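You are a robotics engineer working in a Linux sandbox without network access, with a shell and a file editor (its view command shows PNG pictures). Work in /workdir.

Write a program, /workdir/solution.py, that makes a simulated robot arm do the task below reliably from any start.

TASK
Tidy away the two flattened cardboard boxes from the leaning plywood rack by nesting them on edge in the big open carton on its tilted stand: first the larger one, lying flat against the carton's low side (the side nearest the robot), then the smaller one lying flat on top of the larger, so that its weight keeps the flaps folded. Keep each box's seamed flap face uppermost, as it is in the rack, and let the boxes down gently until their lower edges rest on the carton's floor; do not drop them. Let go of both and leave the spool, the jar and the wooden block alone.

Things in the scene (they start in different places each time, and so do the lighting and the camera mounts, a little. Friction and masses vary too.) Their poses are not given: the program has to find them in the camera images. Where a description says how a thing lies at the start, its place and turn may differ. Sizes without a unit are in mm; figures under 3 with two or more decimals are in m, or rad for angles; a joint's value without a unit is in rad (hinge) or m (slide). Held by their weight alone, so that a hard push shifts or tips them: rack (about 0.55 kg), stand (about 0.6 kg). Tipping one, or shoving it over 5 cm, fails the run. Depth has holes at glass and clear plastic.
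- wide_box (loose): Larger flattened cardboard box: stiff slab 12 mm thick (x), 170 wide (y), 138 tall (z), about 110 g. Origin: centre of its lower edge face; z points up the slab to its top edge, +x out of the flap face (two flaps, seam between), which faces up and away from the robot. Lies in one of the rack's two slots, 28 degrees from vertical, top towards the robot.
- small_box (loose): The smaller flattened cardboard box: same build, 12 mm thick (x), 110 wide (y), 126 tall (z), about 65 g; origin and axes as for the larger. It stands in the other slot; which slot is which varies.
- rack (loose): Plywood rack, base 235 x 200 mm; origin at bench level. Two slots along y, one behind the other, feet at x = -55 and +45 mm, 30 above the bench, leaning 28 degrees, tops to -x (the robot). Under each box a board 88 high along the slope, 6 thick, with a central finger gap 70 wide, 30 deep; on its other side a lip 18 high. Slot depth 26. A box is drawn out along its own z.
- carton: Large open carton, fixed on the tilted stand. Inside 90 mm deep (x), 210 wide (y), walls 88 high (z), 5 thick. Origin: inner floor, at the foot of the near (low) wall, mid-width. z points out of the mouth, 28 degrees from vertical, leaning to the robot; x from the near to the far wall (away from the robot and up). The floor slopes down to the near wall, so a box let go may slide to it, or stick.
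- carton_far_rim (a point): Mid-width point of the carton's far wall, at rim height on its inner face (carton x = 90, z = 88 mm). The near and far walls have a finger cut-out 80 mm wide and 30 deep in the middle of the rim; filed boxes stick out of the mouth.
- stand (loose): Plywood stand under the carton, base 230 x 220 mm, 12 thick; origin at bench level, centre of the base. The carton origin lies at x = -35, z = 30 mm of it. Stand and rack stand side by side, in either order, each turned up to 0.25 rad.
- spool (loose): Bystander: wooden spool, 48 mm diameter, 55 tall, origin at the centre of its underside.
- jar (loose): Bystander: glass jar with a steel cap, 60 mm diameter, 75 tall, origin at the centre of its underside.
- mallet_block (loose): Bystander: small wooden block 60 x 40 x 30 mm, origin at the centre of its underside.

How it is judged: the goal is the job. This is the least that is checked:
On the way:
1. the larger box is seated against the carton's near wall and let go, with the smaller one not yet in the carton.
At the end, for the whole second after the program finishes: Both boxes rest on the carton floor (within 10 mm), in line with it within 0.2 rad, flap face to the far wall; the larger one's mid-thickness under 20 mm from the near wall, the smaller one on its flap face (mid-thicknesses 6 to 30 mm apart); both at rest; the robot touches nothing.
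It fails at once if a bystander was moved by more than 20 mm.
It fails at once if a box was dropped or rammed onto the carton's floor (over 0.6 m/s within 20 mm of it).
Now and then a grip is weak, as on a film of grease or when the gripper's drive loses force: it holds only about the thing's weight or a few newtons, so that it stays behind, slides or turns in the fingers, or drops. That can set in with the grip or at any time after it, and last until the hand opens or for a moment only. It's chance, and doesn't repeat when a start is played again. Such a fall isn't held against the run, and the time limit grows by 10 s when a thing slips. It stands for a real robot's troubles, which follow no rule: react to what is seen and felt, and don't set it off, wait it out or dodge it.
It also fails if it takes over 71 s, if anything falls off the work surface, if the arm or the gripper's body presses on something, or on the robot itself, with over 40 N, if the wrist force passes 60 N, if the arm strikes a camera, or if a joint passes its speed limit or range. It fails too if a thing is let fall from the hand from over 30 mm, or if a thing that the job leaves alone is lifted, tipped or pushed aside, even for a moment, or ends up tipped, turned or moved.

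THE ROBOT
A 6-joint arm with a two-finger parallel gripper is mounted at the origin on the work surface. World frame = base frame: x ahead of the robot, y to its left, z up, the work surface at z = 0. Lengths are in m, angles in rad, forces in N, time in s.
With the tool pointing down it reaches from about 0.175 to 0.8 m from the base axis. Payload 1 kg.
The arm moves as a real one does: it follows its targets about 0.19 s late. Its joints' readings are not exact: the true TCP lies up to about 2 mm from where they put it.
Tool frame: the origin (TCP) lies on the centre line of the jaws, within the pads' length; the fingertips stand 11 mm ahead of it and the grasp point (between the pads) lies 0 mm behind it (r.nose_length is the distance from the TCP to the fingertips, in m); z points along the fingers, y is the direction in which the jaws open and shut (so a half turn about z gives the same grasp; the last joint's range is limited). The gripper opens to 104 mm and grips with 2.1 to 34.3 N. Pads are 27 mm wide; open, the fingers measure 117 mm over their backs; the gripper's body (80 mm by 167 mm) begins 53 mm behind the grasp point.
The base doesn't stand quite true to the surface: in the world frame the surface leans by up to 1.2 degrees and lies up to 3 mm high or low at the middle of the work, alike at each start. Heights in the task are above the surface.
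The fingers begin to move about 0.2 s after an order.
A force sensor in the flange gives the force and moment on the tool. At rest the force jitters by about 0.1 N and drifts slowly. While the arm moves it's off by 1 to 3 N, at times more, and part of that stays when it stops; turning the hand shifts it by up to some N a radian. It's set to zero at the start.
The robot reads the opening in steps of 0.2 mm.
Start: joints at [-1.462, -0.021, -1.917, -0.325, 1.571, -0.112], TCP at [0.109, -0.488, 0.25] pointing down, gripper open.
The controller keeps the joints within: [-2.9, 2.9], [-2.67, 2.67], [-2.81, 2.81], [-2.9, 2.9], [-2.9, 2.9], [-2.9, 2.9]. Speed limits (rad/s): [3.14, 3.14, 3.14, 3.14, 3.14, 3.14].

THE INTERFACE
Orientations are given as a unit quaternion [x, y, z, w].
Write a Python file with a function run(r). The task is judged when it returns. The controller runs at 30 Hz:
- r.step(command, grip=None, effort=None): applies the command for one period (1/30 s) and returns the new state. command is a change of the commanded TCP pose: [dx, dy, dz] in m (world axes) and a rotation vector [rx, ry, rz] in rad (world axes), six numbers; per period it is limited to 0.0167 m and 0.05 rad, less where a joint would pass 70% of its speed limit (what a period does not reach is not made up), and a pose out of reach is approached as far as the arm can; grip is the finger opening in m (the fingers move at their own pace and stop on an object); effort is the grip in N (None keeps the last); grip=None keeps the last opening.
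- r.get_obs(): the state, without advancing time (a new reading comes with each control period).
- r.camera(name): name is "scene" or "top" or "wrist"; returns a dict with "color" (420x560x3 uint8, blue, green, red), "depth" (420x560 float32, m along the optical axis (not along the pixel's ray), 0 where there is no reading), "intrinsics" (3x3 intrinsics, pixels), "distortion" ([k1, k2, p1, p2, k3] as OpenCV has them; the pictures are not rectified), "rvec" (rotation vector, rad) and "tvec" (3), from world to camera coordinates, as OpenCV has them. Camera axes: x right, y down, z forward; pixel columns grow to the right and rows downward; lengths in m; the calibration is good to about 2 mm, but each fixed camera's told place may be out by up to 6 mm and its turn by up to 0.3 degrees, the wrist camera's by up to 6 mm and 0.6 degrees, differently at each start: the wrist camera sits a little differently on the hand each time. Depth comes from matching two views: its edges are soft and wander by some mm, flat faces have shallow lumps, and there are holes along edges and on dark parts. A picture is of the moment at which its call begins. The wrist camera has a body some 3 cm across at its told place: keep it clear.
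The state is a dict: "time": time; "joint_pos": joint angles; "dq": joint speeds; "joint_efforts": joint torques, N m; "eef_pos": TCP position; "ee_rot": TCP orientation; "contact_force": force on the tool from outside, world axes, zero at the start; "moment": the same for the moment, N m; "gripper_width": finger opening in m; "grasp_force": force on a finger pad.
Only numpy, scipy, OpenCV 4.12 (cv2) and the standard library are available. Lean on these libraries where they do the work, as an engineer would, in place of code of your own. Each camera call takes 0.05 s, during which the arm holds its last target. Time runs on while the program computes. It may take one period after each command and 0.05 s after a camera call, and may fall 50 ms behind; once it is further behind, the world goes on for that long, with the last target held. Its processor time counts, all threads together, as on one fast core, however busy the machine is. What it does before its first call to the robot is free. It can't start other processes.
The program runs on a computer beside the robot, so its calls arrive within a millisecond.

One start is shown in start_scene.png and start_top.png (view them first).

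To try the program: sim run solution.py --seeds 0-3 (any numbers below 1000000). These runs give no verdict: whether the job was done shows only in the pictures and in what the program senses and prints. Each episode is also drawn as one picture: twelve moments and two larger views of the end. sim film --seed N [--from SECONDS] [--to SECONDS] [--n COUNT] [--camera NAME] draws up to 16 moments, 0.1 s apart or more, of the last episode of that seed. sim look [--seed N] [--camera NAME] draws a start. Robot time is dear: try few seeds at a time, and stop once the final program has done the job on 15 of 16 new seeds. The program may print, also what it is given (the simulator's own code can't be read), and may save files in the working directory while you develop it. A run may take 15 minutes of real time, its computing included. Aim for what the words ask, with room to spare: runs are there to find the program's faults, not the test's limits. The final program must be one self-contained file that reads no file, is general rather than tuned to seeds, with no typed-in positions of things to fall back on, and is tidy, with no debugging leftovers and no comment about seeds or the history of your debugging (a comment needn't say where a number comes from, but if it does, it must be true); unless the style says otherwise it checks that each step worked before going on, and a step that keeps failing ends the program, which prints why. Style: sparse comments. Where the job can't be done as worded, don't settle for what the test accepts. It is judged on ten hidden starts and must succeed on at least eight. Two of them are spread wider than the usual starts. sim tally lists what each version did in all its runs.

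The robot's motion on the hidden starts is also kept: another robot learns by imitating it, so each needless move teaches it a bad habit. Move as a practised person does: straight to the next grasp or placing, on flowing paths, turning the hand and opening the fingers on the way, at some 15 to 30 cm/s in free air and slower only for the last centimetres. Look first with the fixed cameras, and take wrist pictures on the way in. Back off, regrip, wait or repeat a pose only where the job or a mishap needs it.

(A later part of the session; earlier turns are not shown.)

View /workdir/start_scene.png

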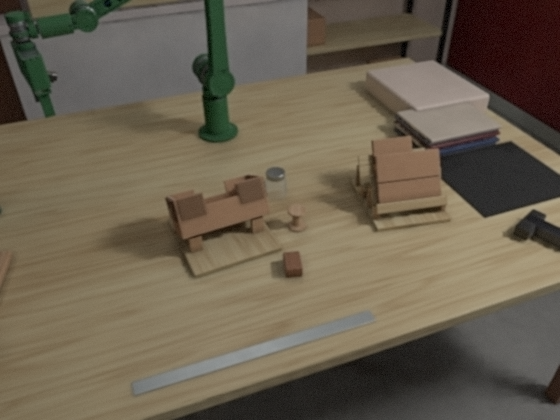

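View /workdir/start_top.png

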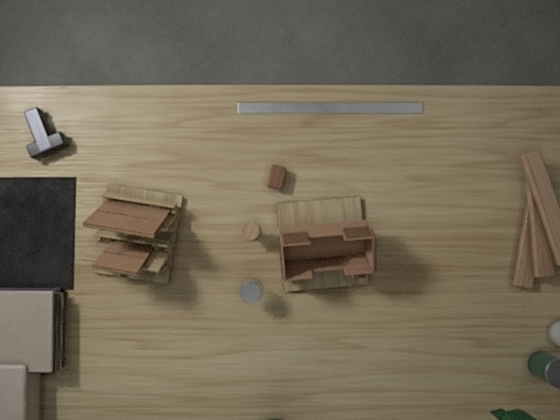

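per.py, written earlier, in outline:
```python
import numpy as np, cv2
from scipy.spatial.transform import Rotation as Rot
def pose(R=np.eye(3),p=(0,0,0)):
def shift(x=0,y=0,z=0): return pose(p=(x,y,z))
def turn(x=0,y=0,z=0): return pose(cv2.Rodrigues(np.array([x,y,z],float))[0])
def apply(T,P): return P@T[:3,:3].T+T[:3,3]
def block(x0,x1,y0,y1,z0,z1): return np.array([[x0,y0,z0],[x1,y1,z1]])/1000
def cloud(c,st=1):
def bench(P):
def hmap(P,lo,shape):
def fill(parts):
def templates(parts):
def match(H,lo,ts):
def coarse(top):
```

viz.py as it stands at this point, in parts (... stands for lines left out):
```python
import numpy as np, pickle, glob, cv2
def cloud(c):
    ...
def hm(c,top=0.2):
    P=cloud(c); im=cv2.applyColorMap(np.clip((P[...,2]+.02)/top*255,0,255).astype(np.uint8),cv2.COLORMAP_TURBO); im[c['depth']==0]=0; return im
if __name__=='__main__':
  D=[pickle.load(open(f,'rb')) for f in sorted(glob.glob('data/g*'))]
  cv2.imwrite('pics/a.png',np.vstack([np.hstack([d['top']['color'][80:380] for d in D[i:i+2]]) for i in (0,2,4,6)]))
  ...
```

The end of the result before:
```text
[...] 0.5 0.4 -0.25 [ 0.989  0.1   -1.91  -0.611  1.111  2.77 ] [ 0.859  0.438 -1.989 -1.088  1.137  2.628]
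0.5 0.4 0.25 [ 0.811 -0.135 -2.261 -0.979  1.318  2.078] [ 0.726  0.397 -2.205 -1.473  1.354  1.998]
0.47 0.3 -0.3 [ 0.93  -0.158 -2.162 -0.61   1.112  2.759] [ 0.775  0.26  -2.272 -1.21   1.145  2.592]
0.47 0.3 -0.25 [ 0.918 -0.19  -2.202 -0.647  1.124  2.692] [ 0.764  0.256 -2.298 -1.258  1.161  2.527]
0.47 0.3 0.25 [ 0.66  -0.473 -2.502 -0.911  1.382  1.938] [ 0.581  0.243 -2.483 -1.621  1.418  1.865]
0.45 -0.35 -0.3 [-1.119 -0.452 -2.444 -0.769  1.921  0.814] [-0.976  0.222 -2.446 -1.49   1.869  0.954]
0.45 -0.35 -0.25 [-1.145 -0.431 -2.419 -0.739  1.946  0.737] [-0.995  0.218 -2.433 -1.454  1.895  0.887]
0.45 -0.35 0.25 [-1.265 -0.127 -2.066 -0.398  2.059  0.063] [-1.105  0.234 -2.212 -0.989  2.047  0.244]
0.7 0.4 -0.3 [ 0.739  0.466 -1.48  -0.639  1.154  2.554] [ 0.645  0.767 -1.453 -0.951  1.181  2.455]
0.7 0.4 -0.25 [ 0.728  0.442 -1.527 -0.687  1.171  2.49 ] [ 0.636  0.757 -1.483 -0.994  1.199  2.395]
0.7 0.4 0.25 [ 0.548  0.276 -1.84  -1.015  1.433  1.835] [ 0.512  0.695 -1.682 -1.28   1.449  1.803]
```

```bash
cd /workdir; cat > solution.py <<'E'
"""Nest two flattened boxes from the leaning rack in the tilted carton, the larger one first."""
from collections import deque, namedtuple

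import cv2
import numpy as np
from numpy.linalg import inv, norm
from scipy.spatial.transform import Rotation

cv2.setNumThreads(1)


class Failure(Exception):
    pass


def pose(rotation=np.eye(3), position=(0, 0, 0)):
    T = np.eye(4)
    T[:3, :3], T[:3, 3] = rotation, position
    return T


def shift(x=0, y=0, z=0):
    return pose(position=(x, y, z))


def turn(x=0, y=0, z=0):
    return pose(Rotation.from_rotvec([x, y, z]).as_matrix())


def apply(T, points):
    return points @ T[:3, :3].T + T[:3, 3]


def block(x0, x1, y0, y1, z0, z1):
    """Opposite corners in m, from bounds in mm."""
    return np.array([[x0, y0, z0], [x1, y1, z1]]) / 1000


def inside(points, corners):
    (x0, y0, z0), (x1, y1, z1) = corners
    x, y, z = points.T
    return (x > x0) & (x < x1) & (y > y0) & (y < y1) & (z > z0) & (z < z1)


# bed: carton x of the face the box comes to lie on. tilt: how far its top is held off that
# face when set down; the smaller box needs room for a finger between it and the larger.
Box = namedtuple("Box", "name width height grip_depth bed tilt release")
WIDE = Box("larger box", 0.170, 0.138, 0.031, 0.000, 0.02, 0.030)
SMALL = Box("smaller box", 0.110, 0.126, 0.026, 0.012, 0.135, 0.018)
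HALF = 0.006
RIM = 0.088
LEAN = np.radians(28)
CARTON_ON_STAND = shift(-0.035, 0, 0.030) @ turn(y=-LEAN)
SLOTS_ON_RACK = [shift(x, 0, 0.030) @ turn(y=-LEAN) for x in (-0.055, 0.045)]
CARTON_PARTS = [block(-5, 95, -110, 110, -5, 0), block(-5, 95, -110, -105, 0, 88),
                block(-5, 95, 105, 110, 0, 88)] + [
    block(x, x + 5, *rest) for x in (-5, 90)
    for rest in ((-110, 110, 0, 58), (-110, -40, 0, 88), (40, 110, 0, 88))]
SLOT_PARTS = [block(-12, -6, -90, 90, 0, 58), block(-12, -6, -90, -35, 0, 88),
              block(-12, -6, 35, 90, 0, 88), block(20, 26, -90, 90, 0, 18),
              block(-12, 26, -90, 90, -6, 0)]
# Inner faces of the carton, less a margin where depth is soft.
CARTON_FACES = [block(8, 82, -97, 97, 0, 0), block(90, 90, -97, 97, 8, 50),
                block(90, 90, -97, -48, 50, 80), block(90, 90, 48, 97, 50, 80),
                block(12, 78, 105, 105, 10, 78), block(12, 78, -105, -105, 10, 78)]

HAND_DOWN = pose([[0, -1, 0], [-1, 0, 0], [0, 0, -1]])
FINGER_FLANK_X, PAD_HEEL_Z = 0.0125, -0.0325
OPENING, EFFORT = 0.050, 25.0
FREE, NEAR, FINE, CREEP = 0.28, 0.16, 0.06, 0.012
CARRY_HEIGHT = 0.150
TRIES = 4


def slab(box):
    return np.array([[-HALF, -box.width / 2, 0], [HALF, box.width / 2, box.height]])


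# ---------------------------------------------------------------- fixed cameras

CELL, PATCH = 0.006, 44
MAP_CORNER, MAP_SHAPE = np.array([0.10, -0.70]), (128, 234)
YAWS = np.arange(-0.48, 0.49, 0.06)


class Camera:
    def __init__(self, r, name, stride):
        self.r, self.name, self.stride, self.rays = r, name, stride, None

    def points(self):
        picture = self.r.camera(self.name)
        depth = picture["depth"][::self.stride, ::self.stride]
        if self.rays is None:
            v, u = np.indices(depth.shape, dtype=np.float32) * self.stride
            xy = cv2.undistortPoints(np.dstack([u, v]).reshape(-1, 1, 2),
                                     np.asarray(picture["intrinsics"]),
                                     np.asarray(picture["distortion"]))[:, 0]
            self.rays = np.c_[xy, np.ones(len(xy))]
        depth = depth.reshape(-1, 1)
        to_camera = turn(*np.ravel(picture["rvec"]))
        to_camera[:3, 3] = np.ravel(picture["tvec"])
        return apply(inv(to_camera), (self.rays * depth).compress(depth[:, 0] > 0, axis=0))


def fit_bench(points):
    points = points[::7]
    points = points[inside(points, block(100, 750, -500, 500, -40, 40))]
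    A = np.c_[points[:, :2], np.ones(len(points))]
    keep = np.ones(len(points), bool)
    for tolerance in (0.015, 0.008, 0.005, 0.004):
        plane = np.linalg.lstsq(A[keep], points[keep, 2], rcond=None)[0]
        keep = abs(A @ plane - points[:, 2]) < tolerance
    return shift(z=plane[2]) @ turn(plane[1], -plane[0], 0)


def height_map(points, corner, shape):
    cells = np.floor((points[:, :2] - corner) / CELL).astype(int)
    keep = ((cells >= 0) & (cells < shape)).all(1)
    heights = np.zeros(shape, np.float32)
    np.maximum.at(heights, tuple(cells[keep].T), points[keep, 2].astype(np.float32))
    return cv2.GaussianBlur(heights, (0, 0), 1)


def sample(corners, spacing=0.004):
    axes = [np.linspace(a, b, int((b - a) / spacing) + 2) for a, b in corners.T]
    return np.stack(np.meshgrid(*axes), -1).reshape(-1, 3)


def templates(*groups):
    points = np.vstack([apply(T, sample(part)) for T, parts in groups for part in parts])
    return [height_map(apply(turn(z=yaw), points), -PATCH / 2 * CELL, (PATCH, PATCH))
            for yaw in YAWS]


STAND_TEMPLATES = templates((CARTON_ON_STAND, CARTON_PARTS),
                            (np.eye(4), [block(-115, 115, -110, 110, 0, 12)]))
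RACK_TEMPLATES = [templates((SLOTS_ON_RACK[i], SLOT_PARTS + [slab(WIDE)]),
                            (SLOTS_ON_RACK[1 - i], SLOT_PARTS + [slab(SMALL)]),
                            (np.eye(4), [block(-117, 117, -100, 100, 0, 12)])) for i in (0, 1)]


def best_match(heights, patches):
    """Share of the template left unexplained, and the pose on the bench, of the best match."""
    results = [cv2.minMaxLoc(cv2.matchTemplate(heights, p, cv2.TM_SQDIFF)) for p in patches]
    best = np.argmin([result[0] for result in results])
    error, _, (column, row), _ = results[best]
    xy = MAP_CORNER + (np.array([row, column]) + PATCH / 2) * CELL
    return error / (patches[best] ** 2).sum(), shift(*xy) @ turn(z=YAWS[best])


def survey(points):
    """Rough poses of the bench, the carton and the two boxes."""
    bench = fit_bench(points)
    points = apply(inv(bench), points)
    heights = height_map(points[points[:, 2] < 0.2], MAP_CORNER, MAP_SHAPE)
    stand_error, stand = best_match(heights, STAND_TEMPLATES)
    racks = [best_match(heights, patches) for patches in RACK_TEMPLATES]
    wide_slot = int(racks[1][0] < racks[0][0])
    rack_error, rack = racks[wide_slot]
    if max(stand_error, rack_error) > 0.25 or norm(stand[:3, 3] - rack[:3, 3]) < 0.2:
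        raise Failure("the top camera does not show both the rack and the carton")
    boxes = {WIDE: bench @ rack @ SLOTS_ON_RACK[wide_slot],
             SMALL: bench @ rack @ SLOTS_ON_RACK[1 - wide_slot]}
    return bench, bench @ stand @ CARTON_ON_STAND, boxes


# ---------------------------------------------------------------- wrist camera

def mount_error(points, opening):
    """Apparent displacement of the open fingers, from points in the tool frame."""
    points = points[inside(points, block(-10, 25, -70, 70, -45, 0))]
    x, y, z = points.T
    seen = []
    for side in (-1, 1):
        pad = (abs(x) < 0.007) & (abs(z + 0.015) < 0.010) & (abs(side * y - opening / 2) < 0.009)
        if pad.sum() < 10:
            raise Failure("the wrist camera does not show the fingers")
        pad_y = np.median(y[pad])
        behind = side * (y - pad_y)
        heel = (abs(x) < 0.008) & (abs(z - PAD_HEEL_Z) < 0.009) & (abs(behind - 0.0016) < 0.0008)
        flank = (x > 0.003) & (abs(z + 0.019) < 0.006) & (abs(behind - 0.0045) < 0.001)
        seen.append([np.median(x[flank]) - FINGER_FLANK_X if flank.any() else 0, pad_y,
                     np.median(z[heel]) - PAD_HEEL_Z if heel.any() else 0])
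    return np.mean(seen, 0)


def fit_carton(points, carton):
    """Point-to-plane fit of the carton's inner faces; None if too little of them is seen."""
    points = points[inside(apply(inv(carton), points), block(-5, 115, -130, 130, -25, 100))]
    points = points[::len(points) // 3000 + 1]
    for tolerance in (0.018, 0.012, 0.007, 0.004, 0.002, 0.002):
        local = apply(inv(carton), points)
        rows, misses, counts = [], [], np.zeros(3)
        for face in CARTON_FACES:
            normal = (face[0] == face[1]).astype(float)
            on = local[inside(local, face + np.outer([-tolerance, tolerance], normal))]
            rows.append(np.c_[np.tile(normal, (len(on), 1)), np.cross(on, normal)])
            misses.append((on - face[0]) @ normal)
            counts += len(on) * normal
        A, b = np.vstack(rows), np.concatenate(misses)
        step = np.linalg.solve(A.T @ A + np.diag([1, 1, 1, 0.02, 0.02, 0.02]), A.T @ b)
        carton = carton @ shift(*step[:3]) @ turn(*step[3:])
    return carton if counts.min() >= 25 else None


def fit_top_edge(points, eye, guess, box, across, below, above, roll):
    """Box pose from the strip of its top edge, which is looked for within the given distances
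    and roll of the guess. The lean stays as guessed. None if there is no such strip."""
    top = guess @ shift(z=box.height)
    local = apply(inv(top), points)
    reach = box.width / 2 + 0.03
    local = local[inside(local, [[-across, -reach, -below], [across, reach, above]])]
    local = local[::len(local) // 1500 + 1]
    if len(local) < 40:
        return None
    angles = np.arange(-roll, roll + 0.01, 0.02)
    levels = np.outer(np.cos(angles), local[:, 2]) - np.outer(np.sin(angles), local[:, 1])
    bins = ((levels - levels.min()) / 0.0015).astype(int)
    votes = np.array([np.bincount(row, minlength=bins.max() + 2) for row in bins])
    votes = votes[:, :-1] + votes[:, 1:]
    angle, level = np.unravel_index(votes.argmax(), votes.shape)
    strip = (bins[angle] == level) | (bins[angle] == level + 1)
    for _ in range(2):
        if strip.sum() < 30:
            return None
        slope, height = np.polyfit(local[strip, 1], local[strip, 2], 1)
        strip = abs(local[:, 2] - slope * local[:, 1] - height) < 0.002
    to_edge = shift(z=height) @ turn(x=np.arctan(slope))
    x, y, _ = apply(inv(to_edge), local[strip]).T
    if across > HALF:
        for tolerance in (across * 2, 0.009, 0.008):
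            on = abs(x - np.median(x)) < tolerance if tolerance > across else abs(miss) < tolerance
            slope, offset = np.polyfit(y[on], x[on], 1)
            miss = x - slope * y - offset
        y = y[on]
        to_edge = to_edge @ shift(x=offset) @ turn(z=-np.arctan(slope))
    # The end nearer the camera is never hidden by the hand.
    side = np.sign(apply(inv(top @ to_edge), eye)[1])
    start, end = np.percentile(side * y, [1, 99.3])
    if end - start < 0.025:
        return None
    return top @ to_edge @ shift(0, side * (end - box.width / 2), -box.height)


def fit_lean(points, guess, box):
    """The guess, turned about its top edge onto the flap face; None if that is not seen."""
    top = guess @ shift(z=box.height)
    local = apply(inv(top), points)
    half = box.width / 2 - 0.01
    local = local[inside(local, [[0, -half, -0.06], [0.05, half, -0.015]])]
    if len(local) < 30:
        return None
    lean = np.median(np.arctan2(HALF - local[:, 0], -local[:, 2]))
    return top @ turn(y=lean) @ shift(z=-box.height)


# ---------------------------------------------------------------- arm

class Arm:
    """Runs a lead point along straight lines and commands its moving average, so that
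    successive moves blend. Poses are held as position and rotation vector from HAND_DOWN."""
    WINDOW, TURN_RATE, MIN_RADIUS = 8, 1.1, 0.36

    def __init__(self, r):
        self.r, self.state = r, r.get_obs()
        self.grip = self.effort = None
        self.forces = deque([self.state["contact_force"]], 4)
        self.sync()

    @staticmethod
    def vector(T):
        return np.r_[T[:3, 3], Rotation.from_matrix(T[:3, :3] @ HAND_DOWN[:3, :3].T).as_rotvec()]

    @property
    def pose(self):
        return pose(Rotation.from_quat(self.state["ee_rot"]).as_matrix(), self.state["eef_pos"])

    @property
    def force(self):
        return np.mean(self.forces, 0)

    @property
    def opening(self):
        return self.state["gripper_width"]

    def sync(self):
        """Take the measured pose for the commanded one. The arm must be free and at rest."""
        self.command = self.vector(self.pose)
        self.leads = deque([self.command] * self.WINDOW, self.WINDOW)

    def tick(self, lead=None):
        self.leads.append(self.leads[-1] if lead is None else lead)
        command = np.mean(self.leads, 0)
        move = (command - self.command)[:3]
        spin = (Rotation.from_rotvec(command[3:]) * Rotation.from_rotvec(self.command[3:]).inv())
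        share = 1 / max(1, norm(move) / 0.016, spin.magnitude() / 0.048)
        self.state = self.r.step(share * np.r_[move, spin.as_rotvec()], self.grip, self.effort)
        self.command = self.command + share * (command - self.command)
        self.forces.append(self.state["contact_force"])

    def go(self, target, speed, stop=None):
        """Lead the hand to the target, keeping off the base. False if stop() ended the move."""
        a, b = self.leads[-1], self.vector(target)
        duration = max(norm((b - a)[:3]) / speed, norm((b - a)[3:]) / self.TURN_RATE)
        radius = min(self.MIN_RADIUS, norm(a[:2]), norm(b[:2]))
        for lead in np.linspace(a, b, int(np.ceil(duration * 30)) + 1)[1:]:
            lead[:2] *= max(1, radius / norm(lead[:2]))
            self.tick(lead)
            if stop and stop():
                return False
        return True

    def wait(self, ticks, stop=None):
        for _ in range(ticks):
            self.tick()
            if stop and stop():
                return False
        return True

    def halt(self):
        """Drop the rest of the move and stay where the hand is."""
        self.leads.extend([self.vector(self.pose)] * self.WINDOW)

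    def pressed(self, limit):
        """A stop condition: the force has changed by the limit from what it is now."""
        before = self.force
        return lambda: norm(self.state["contact_force"] - before) > limit


# ---------------------------------------------------------------- the job

class Job:
    def __init__(self, r):
        self.r, self.arm = r, Arm(r)
        self.top, self.wrist = Camera(r, "top", 1), Camera(r, "wrist", 2)
        self.bench, self.carton, self.boxes = survey(self.top.points())
        self.mount = mount_error(apply(inv(self.arm.pose), self.wrist.points()), self.arm.opening)
        self.hand = HAND_DOWN
        if max(map(self.wrist_twist, [self.carton, *self.boxes.values()])) > 1.2:
            self.hand = HAND_DOWN @ turn(z=-np.pi)
        self.held = None

    @staticmethod
    def wrist_twist(place):
        """Bearing of the hand above a place, less the place's heading: what turns the last joint."""
        x, y, _ = apply(place, np.array([0, 0, 0.26]))
        return np.arctan2(y, x) - np.arctan2(place[1, 0], place[0, 0])

    def look(self):
        """Take a wrist picture; keeps the hand's pose at that moment and the points off the hand."""
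        self.arm.state = self.r.get_obs()
        self.seen_from = hand = self.arm.pose
        points = apply(inv(hand), self.wrist.points()) - self.mount
        finger = inside(abs(points), [[-1, self.arm.opening / 2 - 0.002, -1],
                                      [0.02, self.arm.opening / 2 + 0.014, 0.06]])
        own = (finger & (points[:, 2] < 0.018)) | ((points[:, 2] < -0.055) & (points[:, 0] < 0.03))
        self.points = apply(hand, points.compress(~own, axis=0))
        self.eye = apply(hand, np.array([0.08, 0.02, -0.137]))

    def see_carton(self):
        carton = fit_carton(self.points, self.carton)
        if carton is not None:
            self.carton = carton
        return carton is not None

    def see_box(self, box, guess, across=0.025, below=0.022, above=0.022, roll=0.06):
        return fit_top_edge(self.points, self.eye, guess, box, across, below, above, roll)

    def see_held(self, box):
        """Update the box's pose in the hand. Returns how far it has moved, None if it is gone."""
        if self.arm.opening < HALF:
            return None
        guess = self.seen_from @ self.ideal_hold(box)
        seen = self.see_box(box, guess, across=0.004, below=0.065, above=0.05, roll=0.7)
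        if seen is None:
            return None
        held = inv(self.seen_from) @ seen
        moved = norm(apply(held, slab(box)) - apply(self.held, slab(box)), axis=1).max()
        self.held = held
        return moved

    def ideal_hold(self, box):
        return inv(shift(z=box.height - box.grip_depth) @ self.hand)

    def carry(self, box_pose, speed, stop=None):
        return self.arm.go(box_pose @ inv(self.held), speed, stop)

    def dropped(self):
        return self.arm.opening < HALF

    def grasp(self, box):
        """Come down over the box's top edge and close. Returns the line to draw it out along."""
        arm = self.arm
        # Gripped a little more upright than it lies, the box comes away from its support
        # and the gripper's body clears the box in front.
        upright = shift(x=0.002) @ turn(y=0.06)
        self.held = self.ideal_hold(box)
        arm.grip = OPENING
        self.carry(self.boxes[box] @ upright @ shift(z=0.125), FREE)
        self.carry(self.boxes[box] @ upright @ shift(z=0.080), NEAR)
        self.look()
        seen = self.see_box(box, self.boxes[box])
        if seen is None:
            return None
        self.boxes[box] = seen
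        line = seen @ upright
        blocked = arm.pressed(7)
        if not (self.carry(line @ shift(z=0.050), NEAR, blocked)
                and self.carry(line @ shift(z=0.020), NEAR * 0.75, blocked)
                and self.carry(line, FINE * 1.3, blocked) and arm.wait(5, blocked)):
            arm.halt()
            return None
        arm.grip, arm.effort = 0.0, EFFORT
        arm.wait(30, lambda: arm.opening < 0.018)
        arm.sync()
        arm.wait(15, lambda: arm.state["grasp_force"] > 0.7 * EFFORT)
        return line if abs(arm.opening - 2 * HALF) < 0.003 else None

    def draw_out(self, box, line):
        self.look()
        if self.see_held(box) is None:
            return False
        for height in (0.080, CARRY_HEIGHT):
            self.carry(line @ shift(z=height), 0.2)
            self.look()
            moved = self.see_held(box)
            if moved is None or moved > 0.006:
                return False
        return True

    def set_down(self, box):
        arm = self.arm

        def at(gap, height):
            return self.carton @ shift(box.bed + HALF + gap, 0, height) @ turn(y=box.tilt)

        if not self.carry(at(0.022, CARRY_HEIGHT), FREE, self.dropped):
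            return False
        for gap, height in ((0.020, 0.125), (0.008, 0.045)):
            if not self.carry(at(gap, height), NEAR, self.dropped):
                return False
            self.look()
            found = self.see_carton()
            if self.see_held(box) is None:
                return False
        if not found:
            raise Failure("the wrist camera does not show the carton")
        blocked = arm.pressed(7)
        self.carry(at(0.002, 0.015), NEAR * 0.6, blocked)
        self.carry(at(0, 0), FINE * 0.75, blocked)
        arm.wait(3)
        before = arm.force

        def resting():
            return (arm.force - before) @ self.carton[:3, 2] > 1.2

        self.carry(at(0, -0.010), CREEP, resting)
        arm.halt()
        return True

    def let_go(self, box):
        arm = self.arm
        arm.grip = box.release
        arm.wait(20, lambda: arm.opening > box.release - 0.002)
        up = self.carton[:3, 2]
        start = arm.pose
        arm.go(shift(*up * (box.grip_depth + 0.070)) @ start, NEAR)

    def file_away(self, box):
        line = self.grasp(box)
        if line is None or not self.draw_out(box, line) or not self.set_down(box):
            raise Failure("lost")
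        self.let_go(box)
        if box is SMALL:
            self.arm.go(self.carton @ shift(0.075, 0, 0.22) @ turn(y=box.tilt) @ self.hand, NEAR)
            self.arm.wait(10)
        self.look()
        self.see_carton()
        seen = self.see_box(box, self.carton @ shift(box.bed + HALF), below=0.007, above=0.007)
        print(inv(self.carton) @ seen @ shift(z=box.height))


def run(r):
    try:
        job = Job(r)
        job.file_away(WIDE)
        job.file_away(SMALL)
    except Failure as failure:
        print("Stopped:", failure)
E
cat > tail.py <<'E'

# ======== dev harness
import pickle as _pk, time as _tm
np.set_printoptions(precision=4,suppress=True,linewidth=200)
class _P:
    def __init__(s,r): s.r=r;s.log=[];s.pics=[];s.nose_length=r.nose_length
    def get_obs(s): return s.r.get_obs()
    def step(s,c,g=None,e=None):
        if _HOOK: g,e=_HOOK(s,g,e)
        o=s.r.step(c,g,e);s.log.append(dict(o,c=np.array(c),g=g,e=e));return o
    def camera(s,n):
        o=s.r.get_obs();c=s.r.camera(n);s.pics.append(dict(c,obs=o,name=n,job=dict(getattr(_J[0],'__dict__',{}),r=0,arm=0,top=0,wrist=0,scene=0,points=0,boxes=0) if _J else None));return c
_J=[];_HOOK=None
_i=Job.__init__
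def _init(s,r): _J.append(s);_i(s,r)
Job.__init__=_init
def _tr(name):
    f=getattr(Job,name)
    def g(s,*a,**k):
        v=f(s,*a,**k)
        w=v
        if name=='see_box' and 'across' in k and k['across']<.005: return v
        if name=='see_box' and v is not None:
            d=inv(a[1]@shift(z=a[0].height))@v@shift(z=a[0].height);w=(np.round(d[:3,3]*1e3,1),np.round(Rotation.from_matrix(d[:3,:3]).as_rotvec(),3))
        if name=='see_held' and v is not None:
            d=inv(s.ideal_hold(a[0]))@s.held;w=(round(v*1e3,1),np.round(d[:3,3]*1e3,1),np.round(Rotation.from_matrix(d[:3,:3]).as_rotvec()[0],3))
        if name=='see_carton':
            d=inv(getattr(s,'_c',s.carton))@s.carton;s._c=s.carton;w=(v,np.round(d[:3,3]*1e3,1),np.round(Rotation.from_matrix(d[:3,:3]).as_rotvec(),3))
        if isinstance(w,np.ndarray): w='pose'
        print('%.1f'%s.arm.state['time'],name,w);return v
    setattr(Job,name,g)
for _n in ('see_box','see_held','see_carton','grasp','set_down'): _tr(_n)
_run=run
def run(r):
    p=_P(r)
    try: _run(p)
    finally:
        j=_J[0];T=p.log[-1]['time']
        key='%.3f_%.3f'%tuple(p.pics[0]['tvec'][:2])
        print('key',key,'end %.1f'%T)
        for x in p.pics:
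            if x['job']: x['job']={k:v for k,v in x['job'].items() if isinstance(v,np.ndarray) and v.size<20}
        _pk.dump(dict(log=p.log,pics=p.pics,carton=j.carton),open(f'data/r{key}.pkl','wb'))
E
cat solution.py tail.py > dev.py; sim run dev.py --seeds 0-1
```

```text
seed 0: ran (21.33 s, 0.3 s of it while the program computed)
  peaks (forces smoothed over 0.04 s; joint_speed as a share of its limit): {'wrist_N': 5.77, 'joint_speed': 0.34}
  printed:
    3.5 see_box (array([-5. ,  6.1, -1. ]), array([ 0.001,  0.   , -0.006]))
    4.9 grasp pose
    4.9 see_held (np.float64(1.1), array([ 0. ,  0. , -0.9]), np.float64(0.002))
    5.4 see_held (np.float64(0.3), array([-0. ,  0.3, -0.8]), np.float64(0.005))
    5.8 see_held (np.float64(0.3), array([-0. ,  0.1, -0.9]), np.float64(0.003))
    7.8 see_carton (True, array([-0.,  0.,  0.]), array([-0., -0., -0.]))
    7.8 see_held (np.float64(0.1), array([ 0. ,  0.1, -1. ]), np.float64(0.003))
    8.3 see_carton (True, array([-0.8,  0.1,  0.2]), array([-0.001,  0.006, -0.002]))
    8.3 see_held (np.float64(0.1), array([ 0. ,  0.2, -0.9]), np.float64(0.004))
    9.5 set_down True
    10.5 see_carton (True, array([ 0.3, -0.8, -0.3]), array([ 0.   , -0.   ,  0.003]))
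    10.5 see_box (array([-0.8,  0.7, -0.3]), array([ 0.   , -0.   ,  0.001]))
    [[ 1.     -0.0005 -0.      0.0052]
     [ 0.0005  1.     -0.0001  0.0007]
     [ 0.      0.0001  1.      0.1377]
     [ 0.      0.      0.      1.    ]]
    12.6 see_box (array([-5.1,  3.3, -1.3]), array([-0.001,  0.   ,  0.002]))
    13.9 grasp pose
    13.9 see_held (np.float64(1.9), array([ 0. , -1.6,  0.9]), np.float64(-0.001))
    14.4 see_held (np.float64(0.4), array([ 0. , -1.3,  0.9]), np.float64(0.003))
    14.8 see_held (np.float64(0.1), array([ 0. , -1.2,  0.9]), np.float64(0.003))
    16.7 see_carton (True, array([ 0.4, -0.1, -0.4]), array([ 0.001, -0.   ,  0.009]))
    16.7 see_held (np.float64(0.4), array([-0. , -1.5,  0.9]), np.float64(0.0))
    17.3 see_carton (True, array([0. , 0.7, 0.5]), array([ 0.005,  0.003, -0.01 ]))
    17.3 see_held (np.float64(0.3), array([ 0. , -1.2,  0.9]), np.float64(0.003))
    18.4 set_down True
    20.0 see_carton (True, array([ 0.4, -0.9, -1.2]), array([-0.006, -0.003,  0.006]))
    20.0 see_box (array([ -0.1, -24.2,  -0.2]), array([-0.001, -0.   , -0.002]))
    [[ 1.      0.0022  0.      0.0179]
     [-0.0022  1.      0.0013 -0.0242]
     [ 0.     -0.0013  1.      0.1258]
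     [ 0.      0.      0.      1.    ]]
    key -0.025_0.605 end 20.0
seed 1: ran (21.22 s, 0.28 s of it while the program computed)
  peaks (forces smoothed over 0.04 s; joint_speed as a share of its limit): {'wrist_N': 5.92, 'joint_speed': 0.27}
  printed:
    2.4 see_box (array([  0.4, -10.2,   0.4]), array([-0.013, -0.   , -0.015]))
    3.8 grasp pose
    3.8 see_held (np.float64(2.2), array([ 0. ,  0.3, -1.5]), np.float64(0.007))
    4.2 see_held (np.float64(0.3), array([-0. ,  0. , -1.6]), np.float64(0.006))
    4.6 see_held (np.float64(0.0), array([ 0. ,  0. , -1.6]), np.float64(0.006))
    6.8 see_carton (False, array([0., 0., 0.]), array([-0.,  0., -0.]))
    6.8 see_held (np.float64(0.2), array([ 0. ,  0.1, -1.6]), np.float64(0.006))
    7.4 see_carton (True, array([-1.2, -9.2, -4. ]), array([-0.023, -0.001, -0.045]))
    7.4 see_held (np.float64(0.7), array([ 0. , -0.6, -1.6]), np.float64(0.005))
    8.7 set_down True
    9.7 see_carton (True, array([ 0.8, -0.1, -0.4]), array([ 0.   , -0.003,  0.001]))
    9.7 see_box (array([-0.6,  2.2, -0.7]), array([-0.001, -0.   , -0.006]))
    [[ 1.      0.0057  0.      0.0054]
     [-0.0057  1.      0.0007  0.0022]
     [ 0.     -0.0007  1.      0.1373]
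     [ 0.      0.      0.      1.    ]]
    12.0 see_box (array([ 0.7, -4.2,  0.4]), array([-0.012, -0.   , -0.017]))
    13.4 grasp pose
    13.4 see_held (np.float64(0.8), array([ 0. , -0.6,  0.5]), np.float64(-0.001))
    13.8 see_held (np.float64(0.1), array([-0. , -0.6,  0.5]), np.float64(-0.002))
    14.2 see_held (np.float64(0.4), array([ 0. , -0.2,  0.5]), np.float64(0.001))
    16.5 see_carton (True, array([ 3.6, -5.5,  0.9]), array([ 0.01 ,  0.005, -0.036]))
    16.5 see_held (np.float64(0.3), array([ 0. , -0.5,  0.5]), np.float64(-0.0))
    17.1 see_carton (True, array([-3.4,  5.6, -1. ]), array([-0.009, -0.004,  0.039]))
    17.1 see_held (np.float64(0.2), array([ 0. , -0.2,  0.5]), np.float64(-0.0))
    18.3 set_down True
    19.9 see_carton (True, array([ 0.2, -0.2, -0.7]), array([-0.002,  0.   ,  0.003]))
    19.9 see_box (array([ -0.4, -20.8,  -0.5]), array([ 0.   ,  0.   , -0.012]))
    [[ 0.9999  0.0121  0.      0.0176]
     [-0.0121  0.9999 -0.0003 -0.0208]
     [-0.      0.0003  1.      0.1255]
     [ 0.      0.      0.      1.    ]]
    key -0.002_0.601 end 19.9
seed 0 drawn, picture: /workdir/pics/film_12_0.png
seed 1 drawn, picture: /workdir/pics/film_12_1.png
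2 run
```

View /workdir/pics/film_12_1.png

```bash
cd /workdir; cat > v5.py <<'E'
import pickle,sys,numpy as np,cv2
from per import *
d=pickle.load(open(f'data/r{sys.argv[1]}.pkl','rb'))
ims=[]
for p in d['pics'][2:]:
    im=p['color'].copy();cv2.putText(im,'%.1f'%p['obs']['time'],(5,20),0,.7,(0,255,255),2);ims.append(im[:,60:460] if p['name']=='wrist' else im[:,80:480])
while len(ims)%5: ims.append(ims[0]*0)
cv2.imwrite('pics/a.png',np.vstack([np.hstack(ims[i:i+5]) for i in range(0,len(ims),5)]))
np.set_printoptions(precision=1,suppress=True,linewidth=200)
C=d['carton']
for rg in sys.argv[2:]:
  a,b=map(float,rg.split(':'))
  for l in d['log']:
    if a<l['time']<b: print('%.2f'%l['time'],apply(inv(C),l['eef_pos'])*1e3,'F',l['contact_force']@C[:3,:3],'M',l['moment']@C[:3,:3]*100,'%.1f %.1f'%(l['gripper_width']*1e3,l['grasp_force']))
E
python3 v5.py -0.002_0.601 3.2:4.2 7.9:9.4 17.6:19.1
```

View /workdir/pics/a.png

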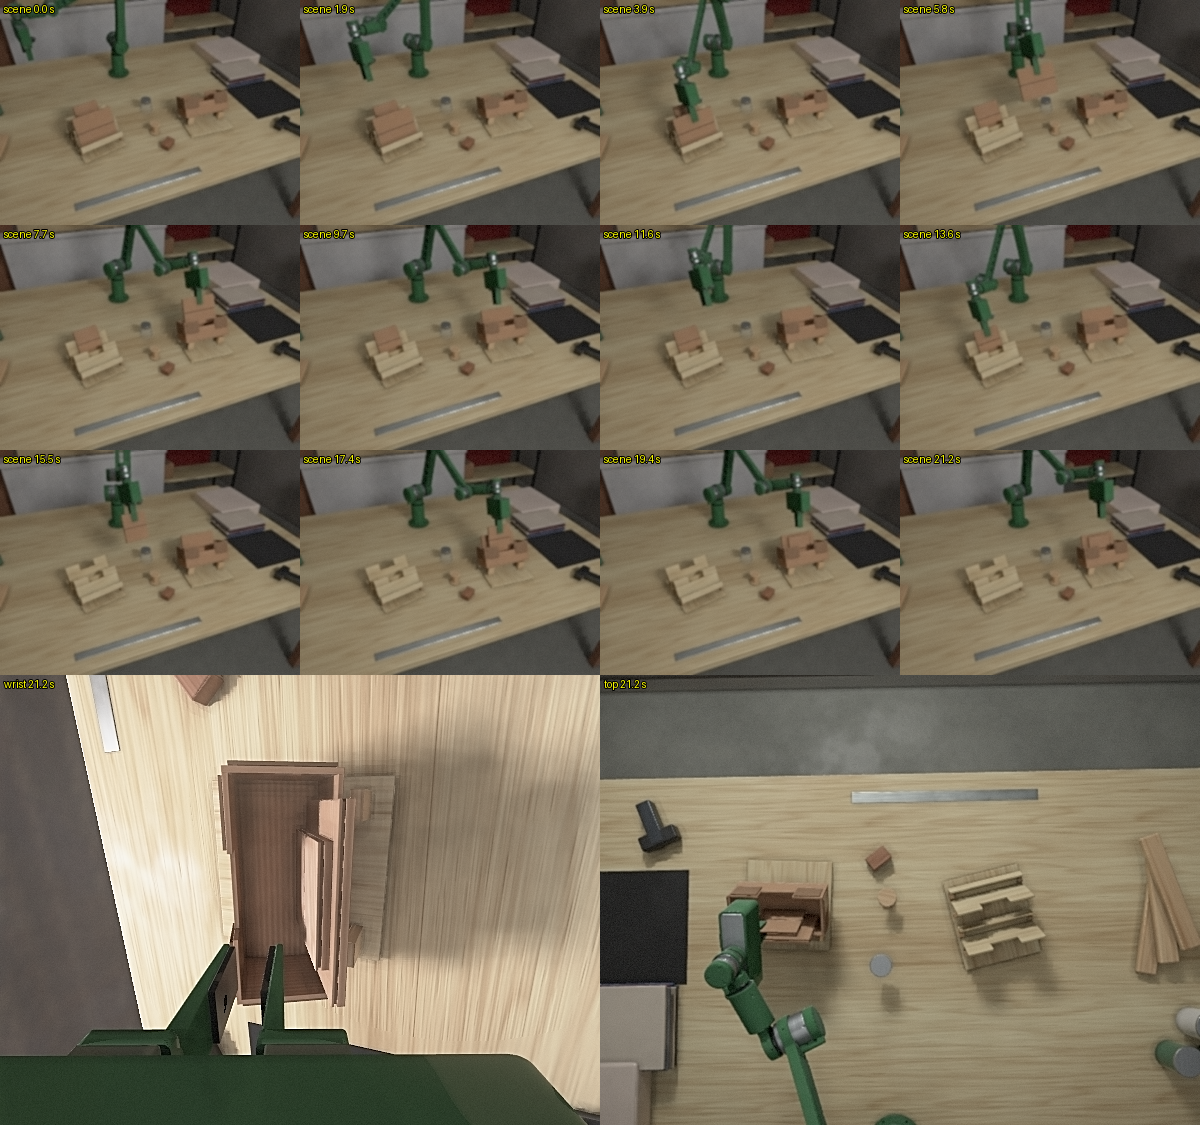

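```text
3.23 [  87.  -523.2   93.1] F [-0.7  0.1  0. ] M [-5.4 19.4  1.5] 49.9 0.0
3.27 [  86.7 -523.2   90. ] F [-1.1 -0.   0.9] M [-7.3 19.5  0.9] 49.9 0.0
3.30 [  86.5 -523.1   87.1] F [-1.2 -0.2  1. ] M [-6.5 19.4  1.8] 49.9 0.0
3.33 [  86.2 -523.    84.4] F [-1.7  0.1  0.7] M [-7.1 20.6 -0. ] 49.9 0.0
3.37 [  86.  -522.9   81.9] F [-1.2  0.3  1.1] M [-5.2 21.   0.5] 49.9 0.0
3.40 [  85.7 -522.9   79.7] F [-0.6 -0.5  1.3] M [-6.9 18.5  1.2] 49.9 0.0
3.43 [  85.5 -522.8   77.7] F [-0.4  0.1  1. ] M [-5.  21.4  1.7] 49.9 0.0
3.47 [  85.3 -522.7   76. ] F [-0.5 -0.   1. ] M [-6.4 20.6  1.4] 49.9 0.0
3.50 [  85.2 -522.7   74.7] F [-0.9  0.3  0. ] M [-4.7 21.   2.3] 49.9 0.0
3.53 [  85.1 -522.7   73.6] F [-1.1  0.4  0.4] M [-5.3 19.9  1.8] 49.9 0.0
3.57 [  85.1 -522.7   72.8] F [-1.   0.1  0.3] M [-6.1 19.1  2. ] 49.9 0.0
3.60 [  85.1 -522.7   72.3] F [-0.6  0.2  0.2] M [-5.3 19.4  2.4] 46.7 0.0
3.63 [  85.1 -522.7   71.9] F [-0.6  0.   0.3] M [-4.9 19.7  1. ] 40.3 0.0
3.67 [  85.1 -522.7   71.6] F [-0.9  0.2  0.7] M [-6.7 20.   0.6] 32.3 0.0
3.70 [  84.9 -522.9   71.4] F [-1.3 -0.3  0.4] M [-8.3 24.5  1.4] 23.5 0.1
3.73 [  84.8 -523.1   71.2] F [-1.3 -0.2  0.4] M [-9.  24.5  0.8] 14.2 0.1
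3.77 [  84.8 -523.1   71.2] F [-2.3  1.2  1.6] M [ 8.2 40.3  0.9] 11.8 25.0
3.85 [  84.9 -523.1   71.2] F [-2.4  1.3  2.7] M [ 9.  52.2  2.9] 11.8 25.0
3.88 [  85.  -523.1   71.2] F [-2.3  1.2  2.8] M [10.4 51.9  2.3] 11.8 25.0
3.92 [  84.9 -523.1   71.2] F [-2.4  1.5  3. ] M [11.6 52.8  1.9] 11.8 25.0
3.95 [  84.9 -523.1   71.2] F [-2.3  1.1  2.8] M [11.  49.8  1.4] 11.8 25.0
3.98 [  84.7 -523.1   71.3] F [-1.6  0.4 -0.4] M [-10.5  25.8   1.8] 11.8 25.0
4.02 [  84.6 -522.7   71.8] F [-1.8  0.4 -1.3] M [-6.6 23.   2.2] 11.8 25.0
4.05 [  84.8 -522.4   73.3] F [-1.5  0.9 -1.2] M [-3.9 30.7  1.9] 11.8 25.0
4.08 [  84.9 -522.5   75.6] F [-1.7  0.3 -1.7] M [-8.8 32.2  1.3] 11.8 25.0
4.12 [  85.2 -522.8   78.8] F [-0.8 -0.3 -1.1] M [-8.6 31.9  3.1] 11.8 25.0
4.15 [  85.6 -523.1   82.9] F [-1.2 -0.  -0.9] M [-6.8 31.4  2.7] 11.8 25.0
4.18 [  86.2 -523.6   87.6] F [-1.5 -0.4 -1.1] M [-7.2 31.6  2.9] 11.8 25.0
7.92 [ 12.8   5.4 144.9] F [-2.6 -0.8  0.9] M [-4.1 37.  -1.4] 11.8 25.0
7.95 [ 12.1   4.8 141.8] F [-0.9 -0.3  0.4] M [-3.1 36.3 -1.1] 11.8 25.0
7.98 [ 11.4   4.2 138.7] F [-1.8 -0.3  0.9] M [-3.4 38.3 -1.3] 11.8 25.0
8.02 [ 10.8   3.7 135.9] F [-2.1  0.2  0.6] M [-2.7 37.8 -1.7] 11.8 25.0
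8.05 [ 10.3   3.3 133.2] F [-3.2  0.4  0.2] M [-2.8 38.5 -3.7] 11.8 25.0
8.08 [  9.9   2.9 130.8] F [-2.3 -0.1  0.5] M [-3.5 36.6 -2.2] 11.8 25.0
8.12 [  9.6   2.6 128.5] F [-2.2 -0.1  0.5] M [-3.  36.8 -2. ] 11.8 25.0
8.15 [  9.2   2.3 126.3] F [-1.9 -0.2  0.3] M [-2.1 38.1 -1.5] 11.8 25.0
8.18 [  9.    2.1 124.4] F [-2.1 -0.4  0.1] M [-3.8 37.6 -1.5] 11.8 25.0
8.22 [  8.7   1.9 122.6] F [-2.7  0.4 -0.7] M [-1.3 36.  -3.6] 11.8 25.0
8.25 [  8.5   1.8 120.9] F [-3.   0.1  0.6] M [-3.4 38.3 -3.3] 11.8 25.0
8.28 [  8.4   1.7 119.3] F [-2.5 -0.3  0.9] M [-3.1 38.5 -2.7] 11.8 25.0
8.32 [  8.2   1.7 117.8] F [-2.4 -0.6  0.2] M [-1.9 36.4 -2.6] 11.8 25.0
8.35 [  8.    1.6 116.4] F [-2.7 -0.5  0.4] M [-2.3 37.7 -4.2] 11.8 25.0
8.38 [  7.8   1.6 115.1] F [-2.2 -0.   0.7] M [-2.2 38.3 -2.9] 11.8 25.0
8.42 [  7.7   1.6 113.9] F [-2.2  0.1  0.4] M [-2.1 36.5 -3.7] 11.8 25.0
8.45 [  7.5   1.5 112.9] F [-2.3  0.  -0.3] M [-2.8 37.6 -2.1] 11.8 25.0
8.48 [  7.4   1.5 111.9] F [-2.1 -0.   0.1] M [-3.4 38.  -3.4] 11.8 25.0
8.52 [  7.3   1.5 111.1] F [-2.6 -0.1  0.6] M [-1.8 36.9 -1. ] 11.8 25.0
8.55 [  7.3   1.5 110.5] F [-2.3  0.   0.6] M [-2.9 38.6 -2.5] 11.8 25.0
8.58 [  7.2   1.5 109.9] F [-2.5 -0.1  0.2] M [-1.5 38.4 -3.5] 11.8 25.0
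8.62 [  7.2   1.4 109.4] F [-2.6  0.1  0.3] M [-2.4 37.5 -3.8] 11.8 25.0
8.65 [  7.4   1.6 109.2] F [-3.1  0.2  2.7] M [-9.  51.9 -2.3] 11.8 25.0
8.68 [  7.7   1.7 109.1] F [-3.8 -1.   5.2] M [-30.9  78.6  -2.8] 11.8 25.0
8.72 [  7.8   1.7 108.9] F [-3.5 -0.8  4.8] M [-26.4  60.2  -3.3] 11.8 25.0
8.75 [  8.1   1.8 108.7] F [-3.  -0.8  5.2] M [-27.7  59.8  -3.2] 11.8 25.0
8.78 [  8.2   1.8 108.7] F [-3.2 -0.7  4.9] M [-31.5  60.9  -3.5] 11.8 25.0
8.82 [  8.2   1.8 108.7] F [-3.3 -1.1  5.2] M [-33.9  63.4  -2.6] 11.8 25.0
8.85 [  8.2   1.8 108.7] F [-3.3 -0.8  4.9] M [-31.5  63.9  -3.5] 11.8 25.0
8.88 [  8.2   1.9 108.7] F [-3.3 -0.9  5.1] M [-33.4  62.9  -3.6] 11.8 25.0
8.92 [  8.1   2.  108.6] F [-2.6 -0.2  1.1] M [-4.1 30.4 -1.6] 15.0 0.3
8.95 [  8.2   2.  108.6] F [-2.1 -0.1  1.3] M [-2.3 23.5 -2.9] 21.4 0.0
8.98 [  8.2   2.  108.6] F [-2.   0.1  1.3] M [-1.8 23.7 -4. ] 25.8 0.0
9.02 [  8.2   2.  108.6] F [-2.  -0.2  1.1] M [-1.7 24.  -2.3] 27.8 0.0
9.05 [  8.2   2.  108.6] F [-1.8 -0.1  1.1] M [-1.3 24.3 -1.5] 29.0 0.0
9.08 [  8.2   2.  108.6] F [-1.8 -0.3  1.2] M [-2.3 23.  -2.2] 29.4 0.0
9.12 [  8.2   2.  108.6] F [-1.9 -0.4  1.3] M [-3.1 24.5 -3.2] 29.8 0.0
9.15 [  8.2   2.  108.6] F [-1.6 -0.4  1.3] M [-3.4 24.4 -2.2] 29.9 0.0
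9.18 [  8.2   2.  108.6] F [-1.4 -0.2  1.2] M [-0.6 23.7 -2.2] 29.9 0.0
9.22 [  8.1   1.9 108.8] F [-1.7 -0.1  1.1] M [-1.6 26.5 -2. ] 29.9 0.0
9.25 [  8.4   1.8 109.7] F [-1.4  0.1  1. ] M [-1.7 22.9 -3. ] 29.9 0.0
9.28 [  8.6   1.7 111.2] F [-1.7  0.4  0.9] M [-1.  23.9 -4. ] 29.9 0.0
9.32 [  8.7   1.4 113.1] F [-1.7  0.2  0.8] M [-3.  24.2 -2.4] 29.9 0.0
9.35 [  8.8   1.  115.6] F [-1.9 -0.5  1. ] M [-2.4 24.3 -1.6] 29.9 0.0
9.38 [  9.    0.7 118.7] F [-2.6 -0.3  0.8] M [-1.5 22.5 -4.3] 29.9 0.0
17.63 [ 36.7  -4.3 127.4] F [-2.1 -0.6  0.4] M [-2.5 24.9 -0.8] 11.8 24.9
17.67 [ 35.9  -3.7 124.6] F [-1.8 -0.4  0.5] M [-3.5 23.  -1.5] 11.8 24.9
17.70 [ 35.2  -3.  122.1] F [-1.8  0.6 -0. ] M [-2.  23.7 -1.4] 11.8 24.9
17.73 [ 34.5  -2.2 119.8] F [-1.2  0.1  0.5] M [-3.1 22.6 -2.2] 11.8 24.9
17.77 [ 34.   -1.4 117.7] F [-2.1  0.2  1.1] M [ 1.1 24.7 -1.8] 11.8 24.9
17.80 [ 33.6  -1.1 115.6] F [-1.7 -0.3  1.2] M [-5.1 23.3 -2.5] 11.8 24.9
17.83 [ 33.2  -0.7 113.7] F [-1.4  0.4  0.8] M [-3.1 24.6 -2. ] 11.8 24.9
17.87 [ 32.9  -0.4 112. ] F [-0.9 -0.2  0.5] M [-1.4 23.4 -1.1] 11.8 24.9
17.90 [ 32.7  -0.2 110.3] F [-1.4 -0.1  0.6] M [-3.5 23.5 -1.5] 11.8 24.9
17.93 [ 32.5  -0.  108.8] F [-1.8  0.4  0.9] M [-4.2 24.3 -2.9] 11.8 24.9
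17.97 [ 32.3   0.2 107.3] F [-1.6 -0.   0.3] M [-2.  22.2 -2.7] 11.8 24.9
18.00 [ 32.    0.4 106. ] F [-1.6 -0.3  0.9] M [-3.3 23.9 -2.6] 11.8 24.9
18.03 [ 31.9   0.5 104.8] F [-1.6  0.2  0.6] M [-1.5 18.9 -1.8] 11.8 24.9
18.07 [ 31.8   0.7 103.7] F [-1.1  0.1  0.8] M [-1.9 18.7 -2.3] 11.8 24.9
18.10 [ 31.6   0.8 102.7] F [-0.8 -0.3  0.4] M [-2.1 15.  -0.8] 11.8 24.9
18.13 [ 31.6   0.9 101.9] F [-1.  -0.3  0.8] M [-2.5 13.1 -2.1] 11.8 24.9
18.17 [ 31.6   1.  101.1] F [-1.1 -0.6  1.2] M [-3.  12.8 -2.3] 11.8 24.9
18.20 [ 31.6   1.  100.5] F [-0.6 -0.7  1. ] M [-1.9 12.2 -2.8] 11.8 24.9
18.23 [31.6  0.9 99.9] F [-1.  -0.8  1.3] M [-2.4  9.8 -3.2] 11.8 24.9
18.27 [31.6  0.9 99.4] F [-0.8 -0.6  0.8] M [-2.2  9.8 -4.5] 11.8 24.9
18.30 [31.7  1.  99.1] F [-1.3 -0.4  3.4] M [-8.9 33.8 -4.1] 11.8 24.9
18.33 [31.9  1.2 99. ] F [-2.4 -1.2  6.4] M [-24.8  68.3  -2. ] 11.8 24.9
18.37 [32.1  1.3 98.9] F [-2.9 -1.6  8.6] M [-33.6  87.9  -0.1] 11.8 25.0
18.40 [32.3  1.3 98.8] F [-2.2 -1.2  6.9] M [-28.1  64.   -1.7] 11.8 24.9
18.43 [32.4  1.3 98.7] F [-2.7 -1.3  6.9] M [-29.3  64.2  -2.3] 11.8 24.9
18.47 [32.4  1.3 98.7] F [-2.7 -1.4  7.1] M [-28.4  66.8  -2.2] 11.8 24.9
18.50 [32.4  1.3 98.7] F [-2.8 -1.3  7. ] M [-29.5  65.9  -1.2] 11.8 24.9
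18.53 [32.4  1.4 98.7] F [-2.6 -1.3  6.9] M [-30.6  64.7  -1.5] 11.8 24.9
18.57 [32.   1.4 98.4] F [-2.2 -1.   1.9] M [-4.5 24.  -1.9] 14.4 0.1
18.60 [32.   1.4 98.2] F [-1.7 -0.2  1.3] M [-0.8 20.9  0.8] 16.2 0.1
18.63 [31.9  1.4 98.1] F [-1.3 -0.2  1.1] M [-1.8 21.2 -1.7] 17.1 0.1
18.67 [31.9  1.4 98.1] F [-1.3 -0.5  0.9] M [-2.8 22.1 -1.6] 17.6 0.1
18.70 [31.9  1.4 98.1] F [-1.1 -0.2  1.1] M [-1.2 19.9 -0.1] 17.8 0.1
18.73 [31.9  1.4 98.1] F [-1.2 -0.7  0.9] M [-2.  21.5 -1.9] 17.9 0.1
18.77 [31.7  1.3 98.3] F [-1.3  0.1  0.5] M [-1.2 20.5 -0.6] 17.9 0.1
18.80 [31.8  1.1 99.1] F [-1.1 -0.2  0.3] M [-1.7 21.2 -2. ] 17.9 0.1
18.83 [ 31.8   0.9 100.4] F [-1.5 -0.3  1.1] M [-1.9 20.6 -1.6] 17.9 0.1
18.87 [ 31.9   0.7 102.4] F [-1.3 -0.3  1. ] M [-1.3 20.5 -2.9] 17.9 0.1
18.90 [ 32.1   0.5 105. ] F [-1.1 -0.8  0.8] M [-1.9 19.9 -3.2] 17.9 0.1
18.93 [ 32.2   0.2 108.2] F [-1.2 -1.   0.6] M [-2.  21.7 -2.2] 17.9 0.1
18.97 [ 32.5   0.  112. ] F [-1.7 -0.1  0.2] M [-1.2 21.1 -2.7] 17.9 0.1
19.00 [ 32.7  -0.1 116.2] F [-2.   0.1  0.1] M [-1.7 19.5 -3. ] 17.9 0.1
19.03 [ 32.9  -0.1 120.8] F [-1.8 -0.4  0.9] M [-1.8 20.  -2.5] 17.9 0.1
19.07 [ 33.1  -0.  125.5] F [-2.1 -0.8  0.7] M [-3.3 20.3 -1.7] 17.9 0.1
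```

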